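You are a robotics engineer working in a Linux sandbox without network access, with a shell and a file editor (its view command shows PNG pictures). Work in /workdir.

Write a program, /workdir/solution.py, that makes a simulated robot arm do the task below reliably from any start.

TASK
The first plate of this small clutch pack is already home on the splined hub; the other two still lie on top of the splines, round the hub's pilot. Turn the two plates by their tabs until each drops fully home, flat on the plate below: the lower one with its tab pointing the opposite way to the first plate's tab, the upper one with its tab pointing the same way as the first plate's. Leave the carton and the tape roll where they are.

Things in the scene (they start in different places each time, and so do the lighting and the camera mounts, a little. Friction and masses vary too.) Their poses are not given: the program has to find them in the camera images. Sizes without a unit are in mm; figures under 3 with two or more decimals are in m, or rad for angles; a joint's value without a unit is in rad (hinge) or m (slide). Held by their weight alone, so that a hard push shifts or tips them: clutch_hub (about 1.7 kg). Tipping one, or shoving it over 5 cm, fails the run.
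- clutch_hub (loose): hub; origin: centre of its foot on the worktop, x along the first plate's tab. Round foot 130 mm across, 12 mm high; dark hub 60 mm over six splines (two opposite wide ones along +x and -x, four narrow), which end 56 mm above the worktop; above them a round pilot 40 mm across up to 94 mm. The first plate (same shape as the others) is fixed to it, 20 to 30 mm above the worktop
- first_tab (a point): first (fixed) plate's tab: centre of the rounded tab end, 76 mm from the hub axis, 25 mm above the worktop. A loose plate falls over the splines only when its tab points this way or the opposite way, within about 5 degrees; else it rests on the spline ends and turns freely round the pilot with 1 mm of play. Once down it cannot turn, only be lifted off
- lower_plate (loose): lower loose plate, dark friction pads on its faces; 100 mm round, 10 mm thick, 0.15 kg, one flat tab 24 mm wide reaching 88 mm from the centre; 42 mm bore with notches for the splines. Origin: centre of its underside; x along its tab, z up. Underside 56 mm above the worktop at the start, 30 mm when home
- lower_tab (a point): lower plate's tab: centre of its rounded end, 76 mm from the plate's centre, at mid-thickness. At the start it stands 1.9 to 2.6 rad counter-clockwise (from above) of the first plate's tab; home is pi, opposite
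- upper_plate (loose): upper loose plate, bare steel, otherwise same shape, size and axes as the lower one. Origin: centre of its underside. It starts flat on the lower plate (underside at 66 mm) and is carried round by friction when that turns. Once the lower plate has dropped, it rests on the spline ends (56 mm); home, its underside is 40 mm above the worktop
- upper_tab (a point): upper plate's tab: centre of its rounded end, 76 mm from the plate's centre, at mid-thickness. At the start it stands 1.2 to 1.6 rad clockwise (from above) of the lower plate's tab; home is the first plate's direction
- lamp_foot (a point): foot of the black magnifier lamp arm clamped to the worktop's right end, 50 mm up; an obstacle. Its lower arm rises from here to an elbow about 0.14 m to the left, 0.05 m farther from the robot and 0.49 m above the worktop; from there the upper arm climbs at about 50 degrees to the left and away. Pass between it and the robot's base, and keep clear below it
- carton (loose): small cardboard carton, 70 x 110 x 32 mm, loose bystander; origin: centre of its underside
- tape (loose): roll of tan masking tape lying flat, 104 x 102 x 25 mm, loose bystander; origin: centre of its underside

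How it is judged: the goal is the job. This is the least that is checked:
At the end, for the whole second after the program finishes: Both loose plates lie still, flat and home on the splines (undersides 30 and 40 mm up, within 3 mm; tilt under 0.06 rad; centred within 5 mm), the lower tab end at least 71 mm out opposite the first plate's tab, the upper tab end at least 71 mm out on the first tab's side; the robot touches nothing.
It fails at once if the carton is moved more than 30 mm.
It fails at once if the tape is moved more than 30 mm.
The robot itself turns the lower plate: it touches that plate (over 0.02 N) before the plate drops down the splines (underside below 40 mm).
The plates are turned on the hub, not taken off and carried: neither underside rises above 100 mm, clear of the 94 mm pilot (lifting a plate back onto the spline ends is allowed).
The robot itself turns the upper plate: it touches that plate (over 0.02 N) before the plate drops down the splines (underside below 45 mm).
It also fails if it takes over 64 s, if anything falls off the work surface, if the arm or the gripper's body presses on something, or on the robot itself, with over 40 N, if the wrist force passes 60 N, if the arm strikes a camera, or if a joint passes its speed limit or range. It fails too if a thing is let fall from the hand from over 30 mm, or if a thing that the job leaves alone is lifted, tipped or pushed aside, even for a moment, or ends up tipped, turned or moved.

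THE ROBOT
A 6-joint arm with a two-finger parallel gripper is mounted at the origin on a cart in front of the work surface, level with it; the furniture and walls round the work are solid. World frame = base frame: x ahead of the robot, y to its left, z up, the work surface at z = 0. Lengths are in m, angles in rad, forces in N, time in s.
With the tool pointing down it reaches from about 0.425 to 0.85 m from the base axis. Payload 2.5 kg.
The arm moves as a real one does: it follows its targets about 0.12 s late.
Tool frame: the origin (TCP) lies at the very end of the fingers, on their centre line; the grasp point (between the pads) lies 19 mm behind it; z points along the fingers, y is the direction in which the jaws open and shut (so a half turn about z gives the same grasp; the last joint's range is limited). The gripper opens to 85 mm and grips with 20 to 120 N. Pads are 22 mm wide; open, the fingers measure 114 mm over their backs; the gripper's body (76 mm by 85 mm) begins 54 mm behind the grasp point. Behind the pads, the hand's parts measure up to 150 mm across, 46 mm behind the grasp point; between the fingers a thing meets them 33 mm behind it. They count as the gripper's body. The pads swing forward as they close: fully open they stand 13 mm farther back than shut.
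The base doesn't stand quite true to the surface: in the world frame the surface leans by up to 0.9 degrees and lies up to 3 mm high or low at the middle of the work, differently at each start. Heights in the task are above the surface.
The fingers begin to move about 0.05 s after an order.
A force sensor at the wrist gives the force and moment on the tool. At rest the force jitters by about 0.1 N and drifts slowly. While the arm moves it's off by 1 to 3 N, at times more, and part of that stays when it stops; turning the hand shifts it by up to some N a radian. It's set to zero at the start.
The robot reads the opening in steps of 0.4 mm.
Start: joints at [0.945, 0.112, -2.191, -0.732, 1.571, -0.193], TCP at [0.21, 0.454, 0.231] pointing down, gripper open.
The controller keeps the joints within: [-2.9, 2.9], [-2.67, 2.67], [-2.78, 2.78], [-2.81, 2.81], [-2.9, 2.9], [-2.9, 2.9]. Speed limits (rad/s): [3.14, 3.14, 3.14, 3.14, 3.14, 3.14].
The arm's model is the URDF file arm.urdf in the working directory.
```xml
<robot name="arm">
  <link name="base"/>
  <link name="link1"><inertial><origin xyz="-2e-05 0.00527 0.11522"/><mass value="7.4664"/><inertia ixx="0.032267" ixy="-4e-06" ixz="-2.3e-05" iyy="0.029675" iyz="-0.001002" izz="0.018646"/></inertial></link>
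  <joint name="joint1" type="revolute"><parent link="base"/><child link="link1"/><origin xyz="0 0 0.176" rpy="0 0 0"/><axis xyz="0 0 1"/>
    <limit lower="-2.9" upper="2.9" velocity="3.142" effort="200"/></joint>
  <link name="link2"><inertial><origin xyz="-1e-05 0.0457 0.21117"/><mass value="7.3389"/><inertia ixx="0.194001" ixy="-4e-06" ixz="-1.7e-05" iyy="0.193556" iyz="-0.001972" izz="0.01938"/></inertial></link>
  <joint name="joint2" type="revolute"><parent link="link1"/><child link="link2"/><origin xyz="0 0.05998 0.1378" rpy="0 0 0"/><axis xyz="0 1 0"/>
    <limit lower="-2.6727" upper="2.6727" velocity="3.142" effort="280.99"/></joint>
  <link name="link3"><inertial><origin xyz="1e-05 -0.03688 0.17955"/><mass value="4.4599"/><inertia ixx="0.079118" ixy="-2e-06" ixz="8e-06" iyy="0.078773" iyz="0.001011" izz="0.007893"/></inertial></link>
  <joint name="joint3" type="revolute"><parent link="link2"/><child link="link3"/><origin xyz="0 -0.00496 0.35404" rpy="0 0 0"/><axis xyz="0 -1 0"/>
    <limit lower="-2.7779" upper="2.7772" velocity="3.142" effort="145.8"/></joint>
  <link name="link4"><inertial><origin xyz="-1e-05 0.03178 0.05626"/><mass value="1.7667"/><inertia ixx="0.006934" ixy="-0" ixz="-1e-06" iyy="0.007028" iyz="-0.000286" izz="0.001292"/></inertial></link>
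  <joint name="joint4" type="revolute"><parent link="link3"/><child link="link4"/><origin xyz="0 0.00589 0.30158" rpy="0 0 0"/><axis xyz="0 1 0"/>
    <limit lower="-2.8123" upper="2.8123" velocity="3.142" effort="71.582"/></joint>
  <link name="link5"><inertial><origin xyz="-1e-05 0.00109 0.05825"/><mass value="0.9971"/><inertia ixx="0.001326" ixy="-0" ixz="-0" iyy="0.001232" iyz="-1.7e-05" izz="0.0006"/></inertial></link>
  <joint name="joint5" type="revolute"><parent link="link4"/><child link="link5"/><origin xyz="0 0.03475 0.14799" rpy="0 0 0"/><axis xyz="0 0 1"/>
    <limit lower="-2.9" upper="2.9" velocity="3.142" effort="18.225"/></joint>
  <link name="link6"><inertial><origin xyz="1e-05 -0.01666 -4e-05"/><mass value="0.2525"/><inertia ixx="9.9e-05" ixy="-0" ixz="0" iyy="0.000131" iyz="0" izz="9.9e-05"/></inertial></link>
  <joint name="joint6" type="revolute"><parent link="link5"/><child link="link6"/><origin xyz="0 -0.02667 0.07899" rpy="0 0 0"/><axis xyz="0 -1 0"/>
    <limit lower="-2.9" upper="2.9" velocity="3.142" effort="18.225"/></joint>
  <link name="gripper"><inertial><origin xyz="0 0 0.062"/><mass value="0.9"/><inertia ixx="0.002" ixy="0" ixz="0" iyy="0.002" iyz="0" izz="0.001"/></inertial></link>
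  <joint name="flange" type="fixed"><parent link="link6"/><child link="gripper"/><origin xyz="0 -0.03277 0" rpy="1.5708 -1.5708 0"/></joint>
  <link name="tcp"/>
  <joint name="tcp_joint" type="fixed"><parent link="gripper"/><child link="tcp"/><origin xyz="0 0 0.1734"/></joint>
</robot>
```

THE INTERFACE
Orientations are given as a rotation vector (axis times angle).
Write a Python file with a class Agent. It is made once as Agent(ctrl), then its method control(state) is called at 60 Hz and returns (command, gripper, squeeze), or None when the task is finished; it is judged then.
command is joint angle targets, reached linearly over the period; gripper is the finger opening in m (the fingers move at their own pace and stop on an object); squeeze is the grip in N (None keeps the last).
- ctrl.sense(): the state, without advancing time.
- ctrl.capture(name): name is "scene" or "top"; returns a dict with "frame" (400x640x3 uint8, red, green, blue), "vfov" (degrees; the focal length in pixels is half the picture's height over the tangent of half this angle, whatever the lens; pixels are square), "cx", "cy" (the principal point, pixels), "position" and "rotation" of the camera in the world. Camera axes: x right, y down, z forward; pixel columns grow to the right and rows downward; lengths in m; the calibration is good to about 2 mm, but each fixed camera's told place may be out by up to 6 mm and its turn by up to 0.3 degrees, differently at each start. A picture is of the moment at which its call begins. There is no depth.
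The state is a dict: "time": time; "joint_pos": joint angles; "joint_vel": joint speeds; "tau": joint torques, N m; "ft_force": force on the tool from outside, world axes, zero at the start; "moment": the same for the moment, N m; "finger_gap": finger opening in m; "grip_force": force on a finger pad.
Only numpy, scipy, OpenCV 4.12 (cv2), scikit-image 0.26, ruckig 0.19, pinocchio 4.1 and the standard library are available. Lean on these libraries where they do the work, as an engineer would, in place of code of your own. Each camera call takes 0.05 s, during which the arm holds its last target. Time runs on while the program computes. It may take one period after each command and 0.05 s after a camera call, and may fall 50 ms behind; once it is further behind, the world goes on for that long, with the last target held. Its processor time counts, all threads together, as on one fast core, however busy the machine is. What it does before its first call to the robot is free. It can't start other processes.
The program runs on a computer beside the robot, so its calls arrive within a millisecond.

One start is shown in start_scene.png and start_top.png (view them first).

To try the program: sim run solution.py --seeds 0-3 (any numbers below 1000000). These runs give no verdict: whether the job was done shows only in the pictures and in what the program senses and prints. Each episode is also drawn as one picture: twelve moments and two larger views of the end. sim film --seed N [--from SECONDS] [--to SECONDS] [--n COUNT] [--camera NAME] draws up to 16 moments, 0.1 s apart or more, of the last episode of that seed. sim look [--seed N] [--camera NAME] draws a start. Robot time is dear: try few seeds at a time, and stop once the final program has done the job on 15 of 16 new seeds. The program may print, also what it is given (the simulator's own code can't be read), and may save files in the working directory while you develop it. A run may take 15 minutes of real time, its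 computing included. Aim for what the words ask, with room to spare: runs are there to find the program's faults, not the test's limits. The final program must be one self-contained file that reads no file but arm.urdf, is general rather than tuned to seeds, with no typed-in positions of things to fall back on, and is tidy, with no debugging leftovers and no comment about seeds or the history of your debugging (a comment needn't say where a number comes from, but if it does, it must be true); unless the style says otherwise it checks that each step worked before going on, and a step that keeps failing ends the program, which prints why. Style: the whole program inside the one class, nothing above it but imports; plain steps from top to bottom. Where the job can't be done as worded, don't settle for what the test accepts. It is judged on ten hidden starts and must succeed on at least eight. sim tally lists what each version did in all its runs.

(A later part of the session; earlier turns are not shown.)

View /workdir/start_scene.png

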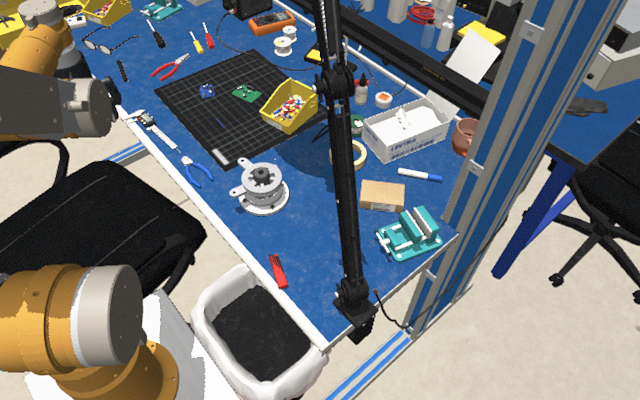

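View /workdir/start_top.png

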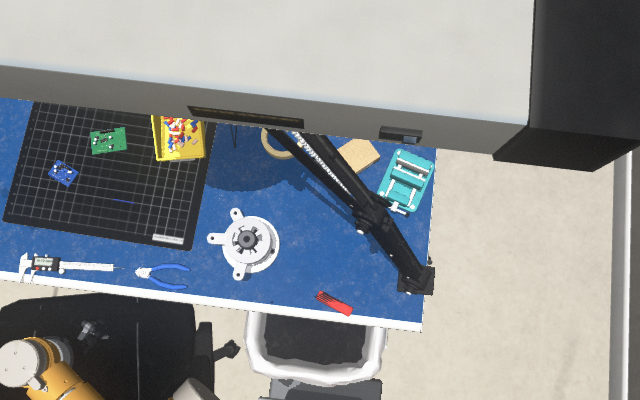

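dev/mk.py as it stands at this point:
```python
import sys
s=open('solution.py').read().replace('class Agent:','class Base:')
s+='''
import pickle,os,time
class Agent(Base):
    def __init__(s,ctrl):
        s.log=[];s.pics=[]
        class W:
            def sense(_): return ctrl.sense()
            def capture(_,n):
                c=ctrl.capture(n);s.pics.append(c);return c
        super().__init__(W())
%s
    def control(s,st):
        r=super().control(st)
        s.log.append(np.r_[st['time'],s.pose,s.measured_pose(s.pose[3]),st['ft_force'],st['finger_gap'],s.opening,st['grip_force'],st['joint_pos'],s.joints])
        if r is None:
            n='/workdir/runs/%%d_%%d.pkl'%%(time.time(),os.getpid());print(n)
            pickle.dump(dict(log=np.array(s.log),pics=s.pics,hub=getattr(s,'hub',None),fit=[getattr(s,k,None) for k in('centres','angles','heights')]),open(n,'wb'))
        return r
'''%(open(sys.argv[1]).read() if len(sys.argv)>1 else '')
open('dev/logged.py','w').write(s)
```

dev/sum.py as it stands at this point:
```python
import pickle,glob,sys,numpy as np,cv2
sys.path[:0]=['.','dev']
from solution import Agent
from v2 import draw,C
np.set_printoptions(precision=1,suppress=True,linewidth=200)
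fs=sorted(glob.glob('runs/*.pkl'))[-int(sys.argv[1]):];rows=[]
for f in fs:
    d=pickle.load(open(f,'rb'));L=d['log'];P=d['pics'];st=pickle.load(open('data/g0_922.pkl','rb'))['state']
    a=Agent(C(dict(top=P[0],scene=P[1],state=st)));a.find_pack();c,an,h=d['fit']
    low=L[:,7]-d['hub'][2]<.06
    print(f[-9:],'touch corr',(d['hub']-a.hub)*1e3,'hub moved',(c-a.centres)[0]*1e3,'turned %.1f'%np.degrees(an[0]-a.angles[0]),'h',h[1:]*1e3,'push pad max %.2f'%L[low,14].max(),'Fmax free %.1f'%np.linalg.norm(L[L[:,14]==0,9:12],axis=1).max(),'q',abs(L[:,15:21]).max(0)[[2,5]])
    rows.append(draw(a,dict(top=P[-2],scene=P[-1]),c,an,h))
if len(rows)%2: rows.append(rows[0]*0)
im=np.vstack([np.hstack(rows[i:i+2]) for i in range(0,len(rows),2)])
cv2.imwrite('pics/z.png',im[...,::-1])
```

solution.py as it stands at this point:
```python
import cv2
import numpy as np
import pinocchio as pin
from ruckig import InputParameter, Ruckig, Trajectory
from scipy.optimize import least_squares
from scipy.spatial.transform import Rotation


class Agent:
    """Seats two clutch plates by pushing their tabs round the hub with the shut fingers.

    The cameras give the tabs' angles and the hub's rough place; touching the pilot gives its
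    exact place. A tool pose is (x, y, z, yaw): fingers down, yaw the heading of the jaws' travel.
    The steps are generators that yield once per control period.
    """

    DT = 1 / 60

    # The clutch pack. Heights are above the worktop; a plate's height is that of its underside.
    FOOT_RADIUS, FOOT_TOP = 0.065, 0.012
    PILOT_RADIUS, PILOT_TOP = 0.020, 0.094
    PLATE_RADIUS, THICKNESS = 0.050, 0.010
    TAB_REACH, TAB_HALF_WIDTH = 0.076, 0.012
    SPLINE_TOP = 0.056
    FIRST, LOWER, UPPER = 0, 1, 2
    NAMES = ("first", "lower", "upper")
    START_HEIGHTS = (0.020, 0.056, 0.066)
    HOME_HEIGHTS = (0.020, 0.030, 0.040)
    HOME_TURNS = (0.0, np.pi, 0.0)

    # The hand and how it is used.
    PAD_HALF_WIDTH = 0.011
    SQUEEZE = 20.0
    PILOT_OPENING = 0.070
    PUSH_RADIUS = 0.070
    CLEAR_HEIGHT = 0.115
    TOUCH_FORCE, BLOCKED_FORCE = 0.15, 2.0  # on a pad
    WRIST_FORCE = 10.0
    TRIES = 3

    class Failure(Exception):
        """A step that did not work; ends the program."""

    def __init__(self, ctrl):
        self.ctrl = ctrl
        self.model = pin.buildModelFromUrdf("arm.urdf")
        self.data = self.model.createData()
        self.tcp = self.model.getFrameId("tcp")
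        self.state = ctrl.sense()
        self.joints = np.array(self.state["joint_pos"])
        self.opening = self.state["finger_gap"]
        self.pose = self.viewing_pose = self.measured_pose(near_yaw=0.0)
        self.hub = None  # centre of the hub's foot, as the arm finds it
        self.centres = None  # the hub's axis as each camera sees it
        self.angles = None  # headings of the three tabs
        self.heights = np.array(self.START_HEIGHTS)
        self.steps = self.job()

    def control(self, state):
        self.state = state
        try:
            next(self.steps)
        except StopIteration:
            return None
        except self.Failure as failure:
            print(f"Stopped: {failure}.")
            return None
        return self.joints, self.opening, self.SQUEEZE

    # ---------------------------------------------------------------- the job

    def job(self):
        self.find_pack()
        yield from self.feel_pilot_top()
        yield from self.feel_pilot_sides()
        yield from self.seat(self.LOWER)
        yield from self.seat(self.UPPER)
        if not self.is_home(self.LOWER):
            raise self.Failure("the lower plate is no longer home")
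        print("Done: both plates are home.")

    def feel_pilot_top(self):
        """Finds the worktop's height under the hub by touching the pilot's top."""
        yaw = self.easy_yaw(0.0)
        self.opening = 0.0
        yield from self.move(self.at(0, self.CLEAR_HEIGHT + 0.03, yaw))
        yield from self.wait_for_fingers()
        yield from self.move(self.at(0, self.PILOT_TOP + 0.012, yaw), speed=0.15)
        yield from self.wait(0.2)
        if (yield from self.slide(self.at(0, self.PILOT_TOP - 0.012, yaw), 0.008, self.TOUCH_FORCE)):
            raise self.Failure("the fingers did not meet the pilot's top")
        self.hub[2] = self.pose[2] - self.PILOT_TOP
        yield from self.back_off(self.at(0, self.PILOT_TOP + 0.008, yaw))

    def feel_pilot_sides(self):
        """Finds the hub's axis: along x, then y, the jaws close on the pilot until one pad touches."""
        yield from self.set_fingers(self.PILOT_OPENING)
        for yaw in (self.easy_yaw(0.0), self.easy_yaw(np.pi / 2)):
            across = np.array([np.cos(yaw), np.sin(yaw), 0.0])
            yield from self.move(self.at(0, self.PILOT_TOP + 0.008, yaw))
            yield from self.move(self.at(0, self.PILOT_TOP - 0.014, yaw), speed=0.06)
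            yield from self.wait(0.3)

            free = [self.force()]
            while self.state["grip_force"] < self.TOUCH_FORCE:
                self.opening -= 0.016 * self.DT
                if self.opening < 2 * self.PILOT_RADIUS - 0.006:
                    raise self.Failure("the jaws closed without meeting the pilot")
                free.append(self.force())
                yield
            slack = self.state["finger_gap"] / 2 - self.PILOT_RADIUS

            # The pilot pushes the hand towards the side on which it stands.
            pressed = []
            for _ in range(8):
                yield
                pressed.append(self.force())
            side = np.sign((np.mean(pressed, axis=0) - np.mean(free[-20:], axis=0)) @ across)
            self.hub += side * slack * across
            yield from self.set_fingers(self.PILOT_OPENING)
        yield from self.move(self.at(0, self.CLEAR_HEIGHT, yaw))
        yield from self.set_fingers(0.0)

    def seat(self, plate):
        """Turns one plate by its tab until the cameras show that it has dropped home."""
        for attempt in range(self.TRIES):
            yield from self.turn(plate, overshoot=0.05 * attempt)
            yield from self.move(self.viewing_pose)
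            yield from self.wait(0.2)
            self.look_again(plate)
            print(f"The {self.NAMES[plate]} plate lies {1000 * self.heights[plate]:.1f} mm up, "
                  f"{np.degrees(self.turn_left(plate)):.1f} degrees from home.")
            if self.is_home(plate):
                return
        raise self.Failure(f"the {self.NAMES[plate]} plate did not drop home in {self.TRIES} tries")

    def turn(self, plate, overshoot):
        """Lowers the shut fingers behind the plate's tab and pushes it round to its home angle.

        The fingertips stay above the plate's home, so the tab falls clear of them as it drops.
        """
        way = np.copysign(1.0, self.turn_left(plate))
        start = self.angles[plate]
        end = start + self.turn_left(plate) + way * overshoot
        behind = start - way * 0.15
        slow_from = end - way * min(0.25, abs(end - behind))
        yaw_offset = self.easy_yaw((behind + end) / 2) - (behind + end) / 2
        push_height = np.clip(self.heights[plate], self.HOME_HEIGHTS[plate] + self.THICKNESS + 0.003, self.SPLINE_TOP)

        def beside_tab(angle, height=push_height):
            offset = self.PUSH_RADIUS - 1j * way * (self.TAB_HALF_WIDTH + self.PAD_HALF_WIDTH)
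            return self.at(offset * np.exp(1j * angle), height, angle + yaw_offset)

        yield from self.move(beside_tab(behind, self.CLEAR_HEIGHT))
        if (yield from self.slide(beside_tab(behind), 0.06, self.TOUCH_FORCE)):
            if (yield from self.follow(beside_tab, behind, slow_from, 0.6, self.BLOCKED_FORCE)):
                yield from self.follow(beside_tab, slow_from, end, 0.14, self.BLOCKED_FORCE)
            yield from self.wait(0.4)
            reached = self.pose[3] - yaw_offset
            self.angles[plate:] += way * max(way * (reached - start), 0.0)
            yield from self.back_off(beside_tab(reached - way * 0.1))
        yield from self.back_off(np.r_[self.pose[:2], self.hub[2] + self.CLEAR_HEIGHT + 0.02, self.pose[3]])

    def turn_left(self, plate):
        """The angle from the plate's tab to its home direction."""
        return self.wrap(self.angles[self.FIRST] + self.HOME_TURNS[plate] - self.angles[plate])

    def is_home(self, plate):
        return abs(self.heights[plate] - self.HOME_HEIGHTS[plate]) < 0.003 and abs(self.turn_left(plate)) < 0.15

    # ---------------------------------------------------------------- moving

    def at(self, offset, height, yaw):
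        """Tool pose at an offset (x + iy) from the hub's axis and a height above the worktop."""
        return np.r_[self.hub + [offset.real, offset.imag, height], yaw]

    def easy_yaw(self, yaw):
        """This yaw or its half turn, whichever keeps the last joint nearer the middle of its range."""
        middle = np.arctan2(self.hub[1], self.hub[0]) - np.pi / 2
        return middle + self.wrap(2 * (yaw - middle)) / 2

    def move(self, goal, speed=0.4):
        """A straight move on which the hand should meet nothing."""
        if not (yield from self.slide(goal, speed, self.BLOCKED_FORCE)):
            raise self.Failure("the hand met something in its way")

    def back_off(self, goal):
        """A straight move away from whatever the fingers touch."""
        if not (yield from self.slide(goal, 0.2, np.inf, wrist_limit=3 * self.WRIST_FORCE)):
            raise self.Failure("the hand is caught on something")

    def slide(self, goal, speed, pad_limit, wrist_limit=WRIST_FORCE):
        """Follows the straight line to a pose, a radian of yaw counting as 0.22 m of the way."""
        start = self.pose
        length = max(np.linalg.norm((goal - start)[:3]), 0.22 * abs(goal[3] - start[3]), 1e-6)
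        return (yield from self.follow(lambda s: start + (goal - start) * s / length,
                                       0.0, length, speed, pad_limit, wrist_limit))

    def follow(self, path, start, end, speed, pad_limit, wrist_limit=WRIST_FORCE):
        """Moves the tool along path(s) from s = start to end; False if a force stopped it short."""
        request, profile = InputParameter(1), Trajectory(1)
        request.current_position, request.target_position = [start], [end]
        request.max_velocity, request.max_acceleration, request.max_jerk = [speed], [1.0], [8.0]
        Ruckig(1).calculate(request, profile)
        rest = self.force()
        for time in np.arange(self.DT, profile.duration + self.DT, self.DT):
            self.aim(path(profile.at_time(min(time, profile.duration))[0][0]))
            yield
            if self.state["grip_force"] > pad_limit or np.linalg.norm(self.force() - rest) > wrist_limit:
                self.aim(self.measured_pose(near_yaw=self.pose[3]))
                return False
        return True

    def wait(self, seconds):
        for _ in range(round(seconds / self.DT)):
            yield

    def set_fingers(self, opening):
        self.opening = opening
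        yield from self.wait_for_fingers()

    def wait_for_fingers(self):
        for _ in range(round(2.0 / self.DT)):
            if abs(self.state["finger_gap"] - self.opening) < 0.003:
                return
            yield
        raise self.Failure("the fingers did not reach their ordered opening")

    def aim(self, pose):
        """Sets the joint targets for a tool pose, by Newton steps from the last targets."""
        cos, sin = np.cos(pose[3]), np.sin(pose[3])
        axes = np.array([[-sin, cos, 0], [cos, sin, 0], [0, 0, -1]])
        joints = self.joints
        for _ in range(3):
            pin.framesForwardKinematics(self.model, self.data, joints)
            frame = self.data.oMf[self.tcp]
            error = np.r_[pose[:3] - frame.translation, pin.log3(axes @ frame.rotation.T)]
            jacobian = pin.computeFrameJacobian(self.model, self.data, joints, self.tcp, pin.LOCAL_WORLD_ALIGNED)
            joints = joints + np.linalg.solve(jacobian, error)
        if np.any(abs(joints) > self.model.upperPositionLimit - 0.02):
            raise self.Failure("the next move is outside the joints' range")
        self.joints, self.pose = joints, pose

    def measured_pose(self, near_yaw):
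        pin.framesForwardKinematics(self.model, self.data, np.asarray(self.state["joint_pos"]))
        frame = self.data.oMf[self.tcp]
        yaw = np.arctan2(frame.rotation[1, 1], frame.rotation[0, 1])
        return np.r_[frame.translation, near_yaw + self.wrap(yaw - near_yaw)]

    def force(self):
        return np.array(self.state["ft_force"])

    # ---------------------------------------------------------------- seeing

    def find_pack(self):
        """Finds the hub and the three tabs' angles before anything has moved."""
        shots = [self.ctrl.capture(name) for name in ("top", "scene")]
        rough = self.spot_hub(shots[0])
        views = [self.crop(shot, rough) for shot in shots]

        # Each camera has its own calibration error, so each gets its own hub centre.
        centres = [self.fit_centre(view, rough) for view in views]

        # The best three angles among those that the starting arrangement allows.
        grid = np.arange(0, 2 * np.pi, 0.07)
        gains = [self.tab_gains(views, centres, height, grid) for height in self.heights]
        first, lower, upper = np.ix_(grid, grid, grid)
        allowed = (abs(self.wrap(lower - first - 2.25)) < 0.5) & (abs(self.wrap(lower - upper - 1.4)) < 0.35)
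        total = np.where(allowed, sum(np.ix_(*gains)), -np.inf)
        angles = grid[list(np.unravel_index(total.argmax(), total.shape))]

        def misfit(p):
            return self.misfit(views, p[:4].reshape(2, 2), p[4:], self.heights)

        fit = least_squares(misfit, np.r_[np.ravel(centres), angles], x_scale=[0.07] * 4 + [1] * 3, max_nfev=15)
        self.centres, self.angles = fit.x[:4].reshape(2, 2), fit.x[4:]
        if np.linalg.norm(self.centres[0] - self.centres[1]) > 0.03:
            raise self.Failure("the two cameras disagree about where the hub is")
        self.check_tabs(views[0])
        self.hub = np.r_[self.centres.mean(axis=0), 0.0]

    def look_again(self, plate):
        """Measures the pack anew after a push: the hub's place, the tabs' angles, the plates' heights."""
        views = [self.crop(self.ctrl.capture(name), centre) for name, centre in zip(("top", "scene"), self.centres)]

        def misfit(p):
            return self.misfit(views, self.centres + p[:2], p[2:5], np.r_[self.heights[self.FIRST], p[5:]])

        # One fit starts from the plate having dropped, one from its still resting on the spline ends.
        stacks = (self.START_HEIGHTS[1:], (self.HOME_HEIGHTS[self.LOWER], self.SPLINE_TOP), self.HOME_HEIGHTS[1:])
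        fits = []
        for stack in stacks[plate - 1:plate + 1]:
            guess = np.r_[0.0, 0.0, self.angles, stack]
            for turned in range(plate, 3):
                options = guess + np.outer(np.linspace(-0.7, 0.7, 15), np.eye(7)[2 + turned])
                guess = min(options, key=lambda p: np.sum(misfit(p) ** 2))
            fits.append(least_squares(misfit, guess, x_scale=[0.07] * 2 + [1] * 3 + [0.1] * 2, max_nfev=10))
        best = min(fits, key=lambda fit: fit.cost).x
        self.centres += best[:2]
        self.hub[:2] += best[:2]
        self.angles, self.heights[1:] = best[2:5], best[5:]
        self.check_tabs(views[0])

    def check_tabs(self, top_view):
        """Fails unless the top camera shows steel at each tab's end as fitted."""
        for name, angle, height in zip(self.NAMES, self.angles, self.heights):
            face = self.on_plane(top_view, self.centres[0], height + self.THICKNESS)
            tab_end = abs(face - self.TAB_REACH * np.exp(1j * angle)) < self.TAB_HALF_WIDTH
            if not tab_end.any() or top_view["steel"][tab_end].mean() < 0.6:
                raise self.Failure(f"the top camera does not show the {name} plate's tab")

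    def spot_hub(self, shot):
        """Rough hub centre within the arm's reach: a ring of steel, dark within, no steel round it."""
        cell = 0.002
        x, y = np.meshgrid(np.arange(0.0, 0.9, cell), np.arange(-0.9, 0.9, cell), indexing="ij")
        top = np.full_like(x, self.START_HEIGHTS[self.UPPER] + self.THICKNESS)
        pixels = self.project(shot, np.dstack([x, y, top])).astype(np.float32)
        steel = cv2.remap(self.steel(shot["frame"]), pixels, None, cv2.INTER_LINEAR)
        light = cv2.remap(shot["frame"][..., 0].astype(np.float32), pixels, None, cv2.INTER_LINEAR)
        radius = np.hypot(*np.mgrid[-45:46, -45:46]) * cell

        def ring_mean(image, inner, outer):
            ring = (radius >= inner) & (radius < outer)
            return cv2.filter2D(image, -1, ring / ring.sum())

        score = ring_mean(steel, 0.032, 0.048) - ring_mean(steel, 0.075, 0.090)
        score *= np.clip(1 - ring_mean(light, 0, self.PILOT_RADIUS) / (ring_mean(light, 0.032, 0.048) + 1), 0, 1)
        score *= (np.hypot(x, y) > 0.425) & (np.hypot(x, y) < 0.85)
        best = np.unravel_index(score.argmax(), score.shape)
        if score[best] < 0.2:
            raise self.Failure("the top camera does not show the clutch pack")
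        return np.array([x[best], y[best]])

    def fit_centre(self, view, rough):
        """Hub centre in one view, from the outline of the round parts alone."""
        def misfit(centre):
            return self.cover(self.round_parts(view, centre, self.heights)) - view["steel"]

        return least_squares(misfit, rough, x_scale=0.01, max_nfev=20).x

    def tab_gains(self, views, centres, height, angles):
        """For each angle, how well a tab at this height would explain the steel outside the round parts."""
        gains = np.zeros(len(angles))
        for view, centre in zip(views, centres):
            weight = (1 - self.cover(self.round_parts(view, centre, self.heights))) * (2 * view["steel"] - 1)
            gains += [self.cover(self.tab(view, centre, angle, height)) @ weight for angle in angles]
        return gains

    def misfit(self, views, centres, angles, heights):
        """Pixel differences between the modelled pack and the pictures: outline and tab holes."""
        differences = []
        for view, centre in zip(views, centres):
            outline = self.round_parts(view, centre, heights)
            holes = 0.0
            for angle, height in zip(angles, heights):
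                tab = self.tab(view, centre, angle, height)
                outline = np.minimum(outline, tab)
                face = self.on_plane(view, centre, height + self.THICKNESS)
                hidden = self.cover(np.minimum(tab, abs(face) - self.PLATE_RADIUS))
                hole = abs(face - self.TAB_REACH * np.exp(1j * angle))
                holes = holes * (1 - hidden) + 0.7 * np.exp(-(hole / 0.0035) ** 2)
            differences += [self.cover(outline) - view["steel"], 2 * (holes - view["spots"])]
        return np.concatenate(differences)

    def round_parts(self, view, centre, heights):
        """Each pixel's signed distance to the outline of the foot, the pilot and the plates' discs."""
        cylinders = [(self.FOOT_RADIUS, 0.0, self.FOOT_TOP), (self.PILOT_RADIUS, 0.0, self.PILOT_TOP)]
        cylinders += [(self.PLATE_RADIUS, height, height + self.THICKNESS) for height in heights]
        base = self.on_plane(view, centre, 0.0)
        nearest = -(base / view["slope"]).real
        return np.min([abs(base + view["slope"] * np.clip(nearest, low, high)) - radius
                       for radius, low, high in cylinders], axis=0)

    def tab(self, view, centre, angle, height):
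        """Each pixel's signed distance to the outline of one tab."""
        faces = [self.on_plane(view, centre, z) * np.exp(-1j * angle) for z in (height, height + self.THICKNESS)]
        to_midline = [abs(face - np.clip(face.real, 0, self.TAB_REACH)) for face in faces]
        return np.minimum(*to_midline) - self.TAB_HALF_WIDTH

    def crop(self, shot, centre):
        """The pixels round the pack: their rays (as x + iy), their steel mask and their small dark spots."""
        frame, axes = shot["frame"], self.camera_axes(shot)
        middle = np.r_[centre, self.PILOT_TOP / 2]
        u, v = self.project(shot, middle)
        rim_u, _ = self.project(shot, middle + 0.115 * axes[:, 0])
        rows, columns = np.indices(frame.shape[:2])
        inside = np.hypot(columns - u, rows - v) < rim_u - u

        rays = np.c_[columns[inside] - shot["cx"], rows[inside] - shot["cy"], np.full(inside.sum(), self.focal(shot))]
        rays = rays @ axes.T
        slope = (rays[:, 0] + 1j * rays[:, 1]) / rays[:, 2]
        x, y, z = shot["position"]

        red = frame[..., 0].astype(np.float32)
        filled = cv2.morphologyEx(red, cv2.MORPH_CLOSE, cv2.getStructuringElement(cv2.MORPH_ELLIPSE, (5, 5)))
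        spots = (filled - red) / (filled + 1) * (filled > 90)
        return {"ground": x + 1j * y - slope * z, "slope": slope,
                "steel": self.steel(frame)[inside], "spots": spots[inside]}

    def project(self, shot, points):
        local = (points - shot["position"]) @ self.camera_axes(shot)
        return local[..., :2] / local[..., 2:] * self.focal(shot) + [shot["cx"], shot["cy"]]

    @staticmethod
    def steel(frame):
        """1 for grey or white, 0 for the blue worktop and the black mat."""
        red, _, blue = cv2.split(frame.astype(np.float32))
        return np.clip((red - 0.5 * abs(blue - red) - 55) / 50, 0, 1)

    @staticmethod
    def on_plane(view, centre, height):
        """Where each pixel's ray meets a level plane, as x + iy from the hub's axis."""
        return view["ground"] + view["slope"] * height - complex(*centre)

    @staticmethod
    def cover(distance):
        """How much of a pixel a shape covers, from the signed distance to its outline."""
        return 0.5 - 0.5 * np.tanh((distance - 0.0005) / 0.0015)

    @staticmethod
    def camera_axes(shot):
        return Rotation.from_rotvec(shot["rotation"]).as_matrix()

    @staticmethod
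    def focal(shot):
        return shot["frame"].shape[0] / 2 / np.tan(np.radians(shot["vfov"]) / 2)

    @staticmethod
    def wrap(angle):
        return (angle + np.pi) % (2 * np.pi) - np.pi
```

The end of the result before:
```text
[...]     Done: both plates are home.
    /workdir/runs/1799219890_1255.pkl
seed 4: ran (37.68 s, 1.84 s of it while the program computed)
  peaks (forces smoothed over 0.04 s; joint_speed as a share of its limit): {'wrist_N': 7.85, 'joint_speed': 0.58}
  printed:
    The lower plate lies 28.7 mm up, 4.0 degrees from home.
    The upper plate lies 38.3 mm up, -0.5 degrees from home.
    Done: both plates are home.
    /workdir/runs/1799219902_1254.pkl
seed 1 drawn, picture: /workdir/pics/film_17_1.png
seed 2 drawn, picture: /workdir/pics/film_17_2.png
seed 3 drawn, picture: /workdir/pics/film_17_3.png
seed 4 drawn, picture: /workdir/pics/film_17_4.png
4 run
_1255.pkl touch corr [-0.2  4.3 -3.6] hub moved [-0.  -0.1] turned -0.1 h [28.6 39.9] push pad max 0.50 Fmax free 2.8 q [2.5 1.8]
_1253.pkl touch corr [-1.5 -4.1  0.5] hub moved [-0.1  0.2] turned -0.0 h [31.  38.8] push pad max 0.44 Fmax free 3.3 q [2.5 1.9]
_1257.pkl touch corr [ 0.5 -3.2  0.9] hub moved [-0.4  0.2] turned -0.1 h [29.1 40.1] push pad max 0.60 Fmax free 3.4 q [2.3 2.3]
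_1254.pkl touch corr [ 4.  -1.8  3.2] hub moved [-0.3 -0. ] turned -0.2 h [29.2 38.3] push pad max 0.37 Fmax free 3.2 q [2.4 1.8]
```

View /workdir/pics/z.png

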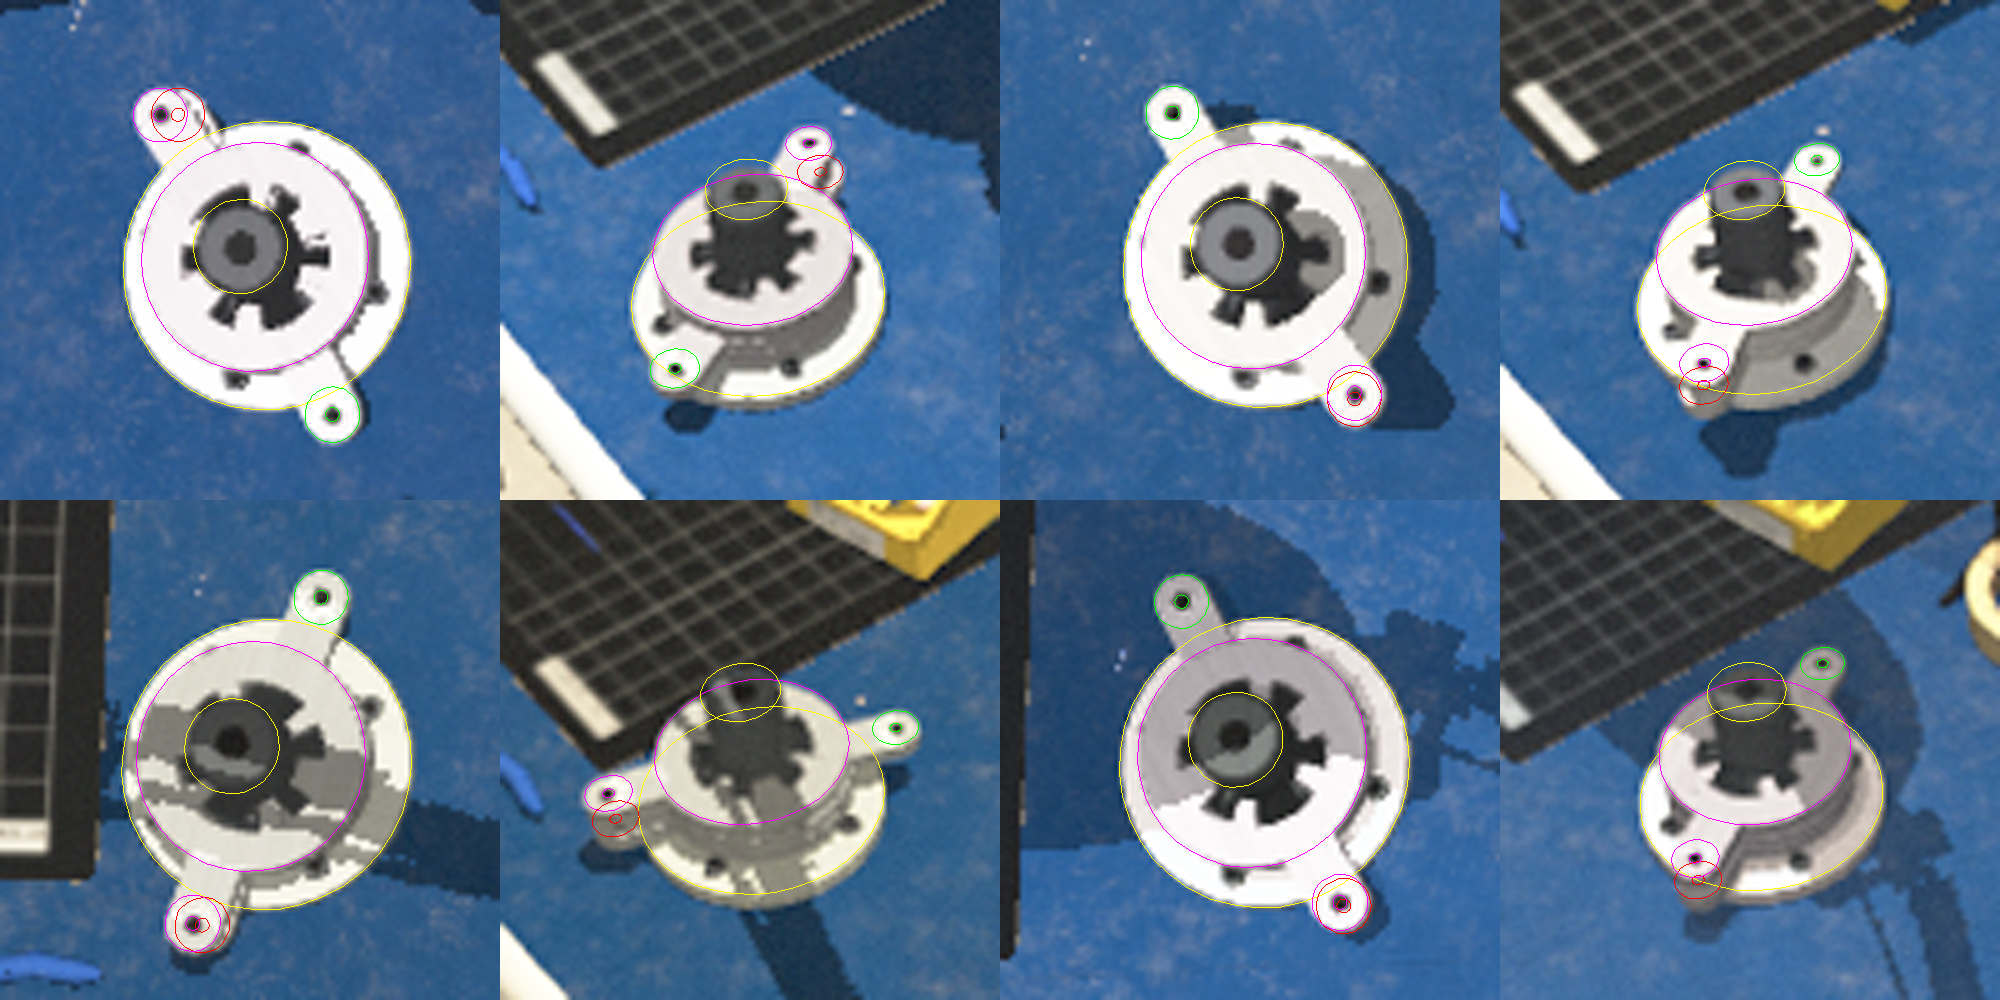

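```bash
cd /workdir; python - <<'E'
s=open('solution.py').read()
s=s.replace('''        if not self.is_home(self.LOWER):
            raise self.Failure("the lower plate is no longer home")
''','''        if not self.is_home(self.LOWER):
            raise self.Failure("the lower plate is no longer home")
''')
s=s.replace('''        return abs(self.heights[plate] - self.HOME_HEIGHTS[plate]) < 0.003 and abs(self.turn_left(plate)) < 0.15
''','''        """The lower plate is partly hidden, so its height is judged loosely; the upper one lying home confirms it."""
        tolerance = 0.003 if plate == self.UPPER else 0.007
        return self.heights[plate] < self.HOME_HEIGHTS[plate] + tolerance and abs(self.turn_left(plate)) < 0.15
''').replace("turn_left","angle_to_home")
open('solution.py','w').write(s)
E
cat > dev/fault.txt <<'E'
    def turn(s,plate,overshoot):
        if overshoot==0:
            yield from super().turn(plate,-0.3)
        else: yield from super().turn(plate,overshoot)
E
python dev/mk.py dev/fault.txt; sim run dev/logged.py --seeds 10-10
cat > dev/fault2.txt <<'E'
    def follow(s,path,start,end,speed,*a):
        if s.fast and speed==0.6: return (yield from super().follow(path,start,start,speed,*a))
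        return (yield from super().follow(path,start,end,speed,*a))
    fast=False
    def turn(s,plate,overshoot):
        if overshoot==0 and plate==2:
            keep=s.angles[0]; s.angles[0]=s.angles[2]+0.4
            yield from super().turn(plate,0.0)
            s.angles[0]=keep
        else: yield from super().turn(plate,overshoot)
E
python dev/mk.py dev/fault2.txt; sim run dev/logged.py --seeds 9-9; python dev/sum.py 2
```

View /workdir/pics/z.png

```text
seed 10: ran (56.76 s, 3.26 s of it while the program computed)
  peaks (forces smoothed over 0.04 s; joint_speed as a share of its limit): {'wrist_N': 7.31, 'joint_speed': 0.59}
  printed:
    The lower plate lies 57.3 mm up, 18.7 degrees from home.
    The lower plate lies 31.0 mm up, 4.4 degrees from home.
    The upper plate lies 56.7 mm up, -17.8 degrees from home.
    The upper plate lies 39.4 mm up, -0.4 degrees from home.
    Done: both plates are home.
    /workdir/runs/1799220061_1351.pkl
seed 10 drawn, picture: /workdir/pics/film_18_10.png
1 run
seed 9: ran (47.44 s, 3.09 s of it while the program computed)
  peaks (forces smoothed over 0.04 s; joint_speed as a share of its limit): {'wrist_N': 8.32, 'joint_speed': 0.59}
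  printed:
    The lower plate lies 29.6 mm up, 3.9 degrees from home.
    The upper plate lies 55.4 mm up, -107.4 degrees from home.
    The upper plate lies 40.0 mm up, -3.9 degrees from home.
    Done: both plates are home.
    /workdir/runs/1799220157_1372.pkl
seed 9 drawn, picture: /workdir/pics/film_19_9.png
1 run
_1351.pkl touch corr [-3.3 -5.4  2.8] hub moved [-0.4  0. ] turned 0.3 h [31.2 39.4] push pad max 0.53 Fmax free 3.2 q [2.4 2. ]
_1372.pkl touch corr [-3.3 -3.6 -0.8] hub moved [-0.5 -0.2] turned -0.6 h [29.5 40. ] push pad max 0.70 Fmax free 3.1 q [2.4 2.1]
```

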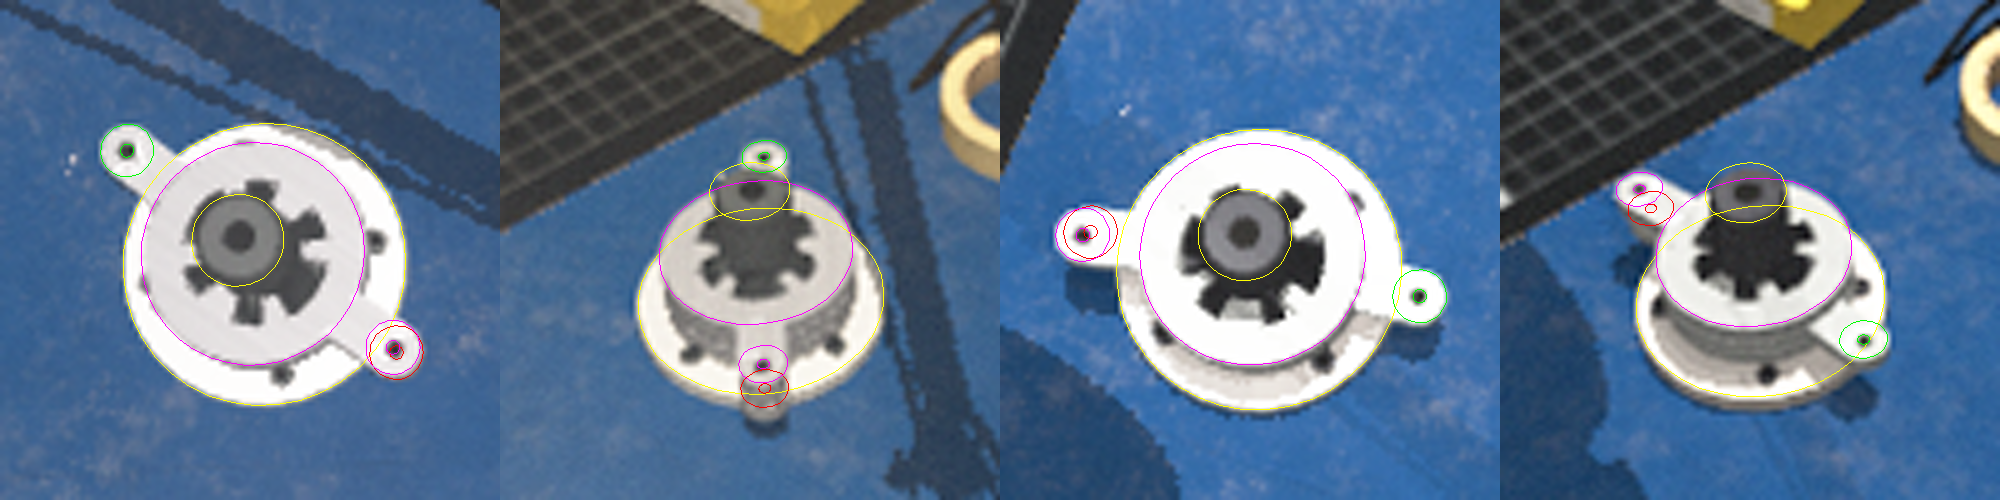

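```bash
cd /workdir; sim run solution.py --seeds 100-107 --film
```

```text
seed 100: ran (37.19 s, 1.79 s of it while the program computed)
  peaks (forces smoothed over 0.04 s; joint_speed as a share of its limit): {'wrist_N': 7.66, 'joint_speed': 0.62}
  printed:
    The lower plate lies 28.7 mm up, 3.6 degrees from home.
    The upper plate lies 38.0 mm up, -2.0 degrees from home.
    Done: both plates are home.
seed 101: ran (38.6 s, 1.78 s of it while the program computed)
  peaks (forces smoothed over 0.04 s; joint_speed as a share of its limit): {'wrist_N': 5.91, 'joint_speed': 0.59}
  printed:
    The lower plate lies 29.6 mm up, 3.4 degrees from home.
    The upper plate lies 38.2 mm up, -1.2 degrees from home.
    Done: both plates are home.
seed 102: ran (36.63 s, 1.76 s of it while the program computed)
  peaks (forces smoothed over 0.04 s; joint_speed as a share of its limit): {'wrist_N': 8.02, 'joint_speed': 0.58}
  printed:
    The lower plate lies 29.8 mm up, 3.7 degrees from home.
    The upper plate lies 39.1 mm up, -0.3 degrees from home.
    Done: both plates are home.
seed 103: ran (37.65 s, 1.83 s of it while the program computed)
  peaks (forces smoothed over 0.04 s; joint_speed as a share of its limit): {'wrist_N': 7.64, 'joint_speed': 0.72}
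  printed:
    The lower plate lies 30.5 mm up, 4.2 degrees from home.
    The upper plate lies 38.2 mm up, -2.1 degrees from home.
    Done: both plates are home.
seed 104: ran (37.59 s, 1.79 s of it while the program computed)
  peaks (forces smoothed over 0.04 s; joint_speed as a share of its limit): {'wrist_N': 7.95, 'joint_speed': 0.62}
  printed:
    The lower plate lies 28.8 mm up, 1.8 degrees from home.
    The upper plate lies 38.0 mm up, -2.4 degrees from home.
    Done: both plates are home.
seed 105: ran (37.36 s, 3.34 s of it while the program computed)
  peaks (forces smoothed over 0.04 s; joint_speed as a share of its limit): {'wrist_N': 7.2, 'joint_speed': 0.58}
  printed:
    The lower plate lies 28.8 mm up, 0.2 degrees from home.
    The upper plate lies 40.3 mm up, 0.8 degrees from home.
    Done: both plates are home.
seed 106: ran (38.51 s, 2.19 s of it while the program computed)
  peaks (forces smoothed over 0.04 s; joint_speed as a share of its limit): {'wrist_N': 7.12, 'joint_speed': 0.58}
  printed:
    The lower plate lies 27.2 mm up, 0.3 degrees from home.
    The upper plate lies 40.4 mm up, -2.5 degrees from home.
    Done: both plates are home.
seed 107: ran (35.77 s, 1.67 s of it while the program computed)
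  peaks (forces smoothed over 0.04 s; joint_speed as a share of its limit): {'wrist_N': 7.51, 'joint_speed': 0.58}
  printed:
    The lower plate lies 31.2 mm up, 1.2 degrees from home.
    The upper plate lies 38.4 mm up, 0.6 degrees from home.
    Done: both plates are home.
seed 100 drawn, picture: /workdir/pics/film_27_100.png
seed 101 drawn, picture: /workdir/pics/film_27_101.png
seed 102 drawn, picture: /workdir/pics/film_27_102.png
seed 103 drawn, picture: /workdir/pics/film_27_103.png
seed 104 drawn, picture: /workdir/pics/film_27_104.png
seed 105 drawn, picture: /workdir/pics/film_27_105.png
seed 106 drawn, picture: /workdir/pics/film_27_106.png
seed 107 drawn, picture: /workdir/pics/film_27_107.png
8 run
```

```bash
cd /workdir; sim run solution.py --seeds 108-115 --film | grep -v drawn; python - <<'E'
import cv2,glob,numpy as np
T=[]
for s in range(100,116):
    im=cv2.imread(glob.glob(f'pics/film_*_{s}.png')[0])
    t=cv2.resize(np.hstack([im[860:1030,160:330],im[810:980,760:930]]),None,fx=1.45,fy=1.45,interpolation=cv2.INTER_CUBIC)
    t=cv2.convertScaleAbs(t,alpha=1.4);cv2.putText(t,str(s),(4,18),0,.6,(0,255,255),2);T.append(t)
cv2.imwrite('pics/z.png',np.vstack([np.hstack(T[i:i+4]) for i in range(0,16,4)]))
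E
sim tally
```

View /workdir/pics/z.png

View /workdir/pics/film_27_103.png

```text
seed 108: ran (36.45 s, 1.75 s of it while the program computed)
  peaks (forces smoothed over 0.04 s; joint_speed as a share of its limit): {'wrist_N': 6.19, 'joint_speed': 0.65}
  printed:
    The lower plate lies 30.0 mm up, 3.1 degrees from home.
    The upper plate lies 39.2 mm up, -0.1 degrees from home.
    Done: both plates are home.
seed 109: ran (36.98 s, 1.79 s of it while the program computed)
  peaks (forces smoothed over 0.04 s; joint_speed as a share of its limit): {'wrist_N': 7.8, 'joint_speed': 0.62}
  printed:
    The lower plate lies 28.8 mm up, 4.3 degrees from home.
    The upper plate lies 39.8 mm up, -2.4 degrees from home.
    Done: both plates are home.
seed 110: ran (36.85 s, 1.75 s of it while the program computed)
  peaks (forces smoothed over 0.04 s; joint_speed as a share of its limit): {'wrist_N': 7.03, 'joint_speed': 0.58}
  printed:
    The lower plate lies 27.2 mm up, -1.8 degrees from home.
    The upper plate lies 40.7 mm up, 0.4 degrees from home.
    Done: both plates are home.
seed 111: ran (36.95 s, 1.83 s of it while the program computed)
  peaks (forces smoothed over 0.04 s; joint_speed as a share of its limit): {'wrist_N': 8.78, 'joint_speed': 0.6}
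  printed:
    The lower plate lies 30.4 mm up, 3.2 degrees from home.
    The upper plate lies 39.2 mm up, 1.6 degrees from home.
    Done: both plates are home.
seed 112: ran (38.39 s, 1.34 s of it while the program computed)
  peaks (forces smoothed over 0.04 s; joint_speed as a share of its limit): {'wrist_N': 6.99, 'joint_speed': 0.58}
  printed:
    The lower plate lies 29.6 mm up, 1.3 degrees from home.
    The upper plate lies 38.8 mm up, 0.0 degrees from home.
    Done: both plates are home.
seed 113: ran (36.46 s, 1.57 s of it while the program computed)
  peaks (forces smoothed over 0.04 s; joint_speed as a share of its limit): {'wrist_N': 7.63, 'joint_speed': 0.68}
  printed:
    The lower plate lies 29.9 mm up, 2.5 degrees from home.
    The upper plate lies 39.1 mm up, 0.2 degrees from home.
    Done: both plates are home.
seed 114: ran (37.06 s, 1.59 s of it while the program computed)
  peaks (forces smoothed over 0.04 s; joint_speed as a share of its limit): {'wrist_N': 6.51, 'joint_speed': 0.59}
  printed:
    The lower plate lies 30.1 mm up, 3.6 degrees from home.
    The upper plate lies 38.8 mm up, 0.4 degrees from home.
    Done: both plates are home.
seed 115: ran (36.64 s, 1.44 s of it while the program computed)
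  peaks (forces smoothed over 0.04 s; joint_speed as a share of its limit): {'wrist_N': 7.02, 'joint_speed': 0.6}
  printed:
    The lower plate lies 30.5 mm up, -3.9 degrees from home.
    The upper plate lies 39.0 mm up, -3.6 degrees from home.
    Done: both plates are home.
8 run
version 1, dev/grab.py: 12 runs, on seeds 0-11; peak wrist force 0 N, highest fall 0 mm, largest shift of a thing to be left alone 0 mm
version 2, dev/logged.py: 1 runs, on seeds 0; peak wrist force 10 N, highest fall 6 mm, largest shift of a thing to be left alone 0 mm
version 3, dev/logged.py: 4 runs, on seeds 1-4; peak wrist force 8 N, highest fall 11 mm, largest shift of a thing to be left alone 0 mm
version 4, dev/logged.py: 1 runs, on seeds 10; peak wrist force 7 N, highest fall 7 mm, largest shift of a thing to be left alone 0 mm
version 5, dev/logged.py: 1 runs, on seeds 9; peak wrist force 8 N, highest fall 8 mm, largest shift of a thing to be left alone 0 mm
version 6, solution.py as it stands: 16 runs, on seeds 100-115; peak wrist force 9 N, highest fall 12 mm, largest shift of a thing to be left alone 0 mm
```

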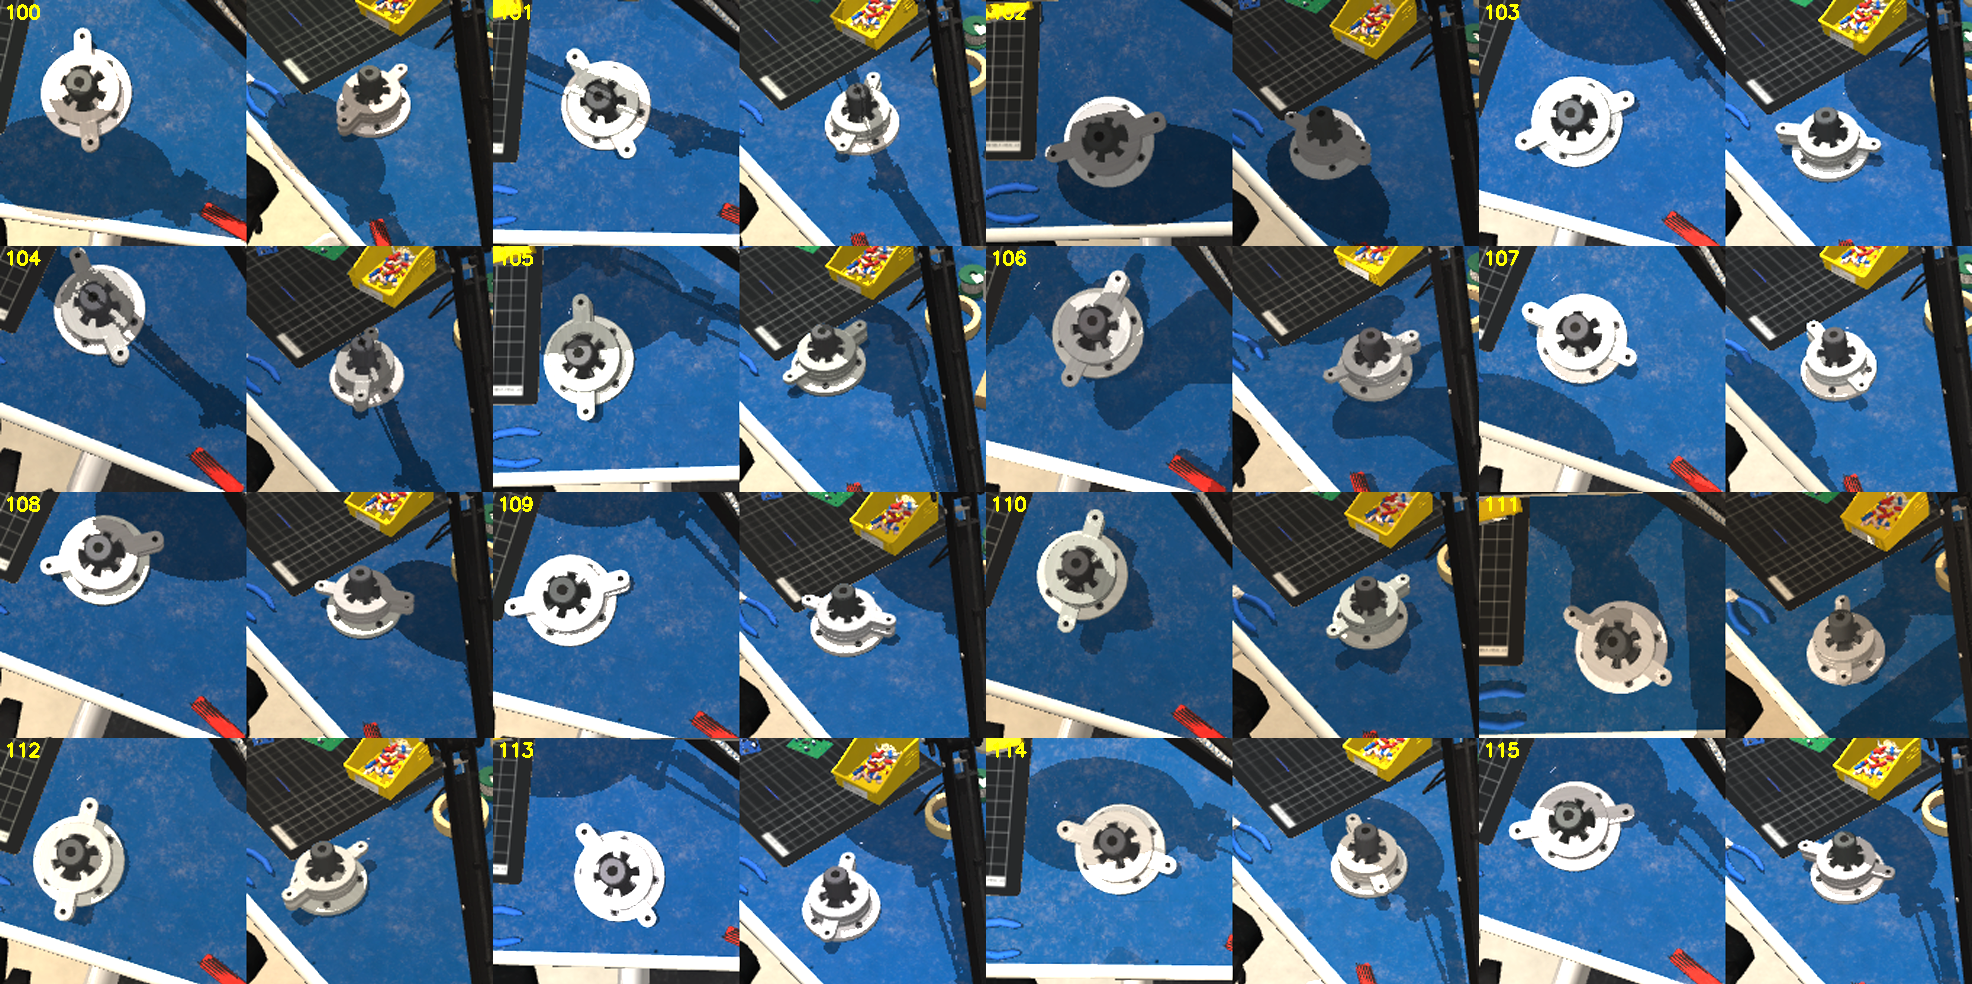

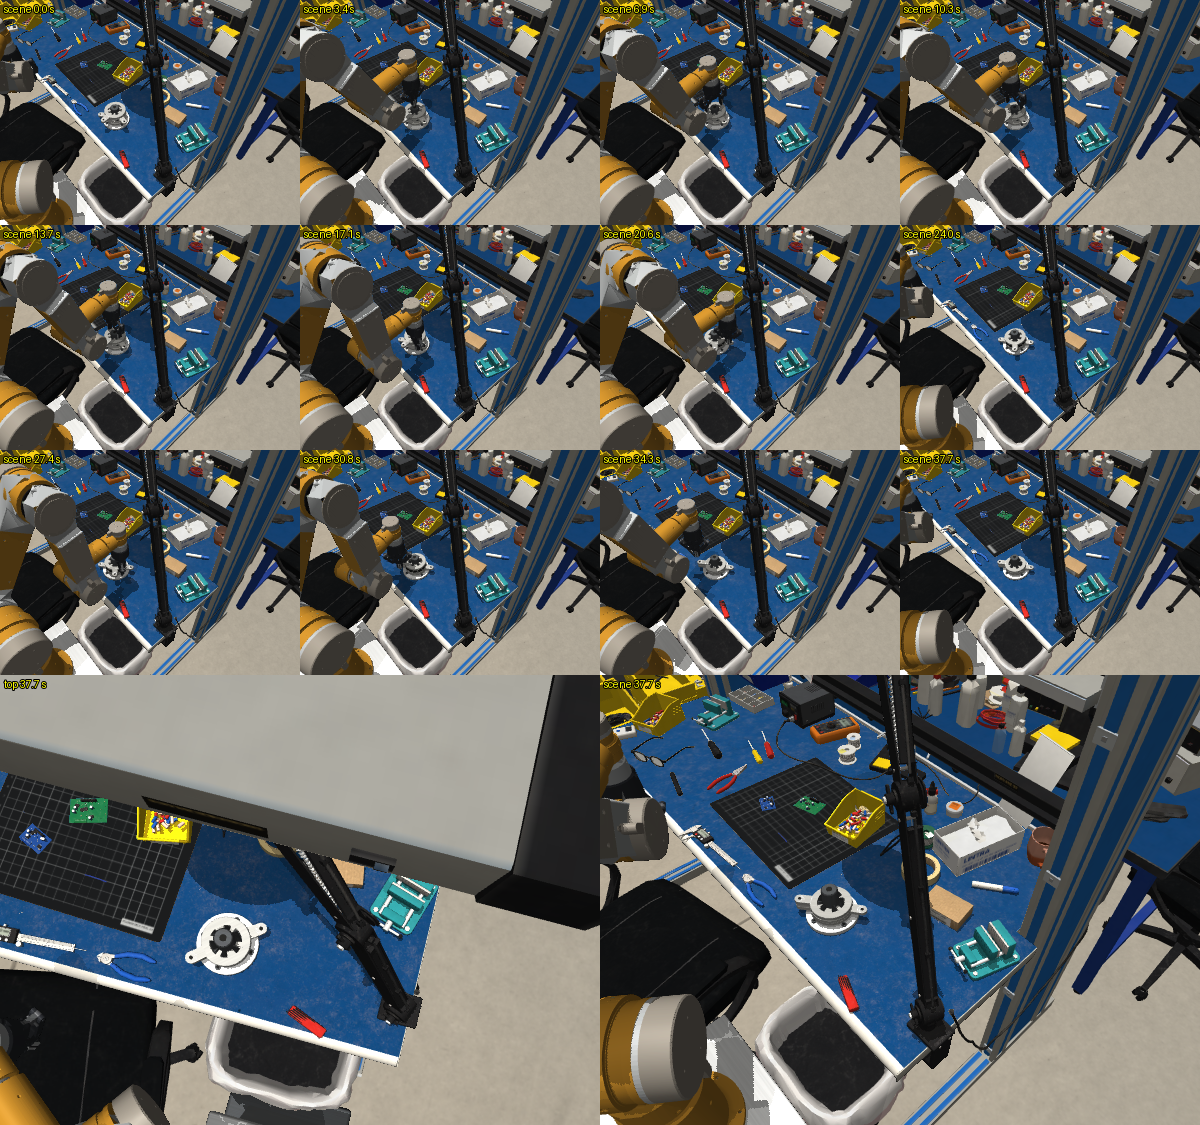

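```bash
cd /workdir; sim tally | tail -1; python -c "import ast;print([type(n).__name__ for n in ast.parse(open('solution.py').read()).body])"; grep -n -i -E "print\(|seed|pickle|open\(" solution.py
```

```text
version 6, solution.py as it stands: 16 runs, on seeds 100-115; peak wrist force 9 N, highest fall 12 mm, largest shift of a thing to be left alone 0 mm
['Import', 'Import', 'Import', 'ImportFrom', 'ImportFrom', 'ImportFrom', 'ClassDef']
66:            print(f"Stopped: {failure}.")
80:        print("Done: both plates are home.")
131:            print(f"The {self.NAMES[plate]} plate lies {1000 * self.heights[plate]:.1f} mm up, "
```

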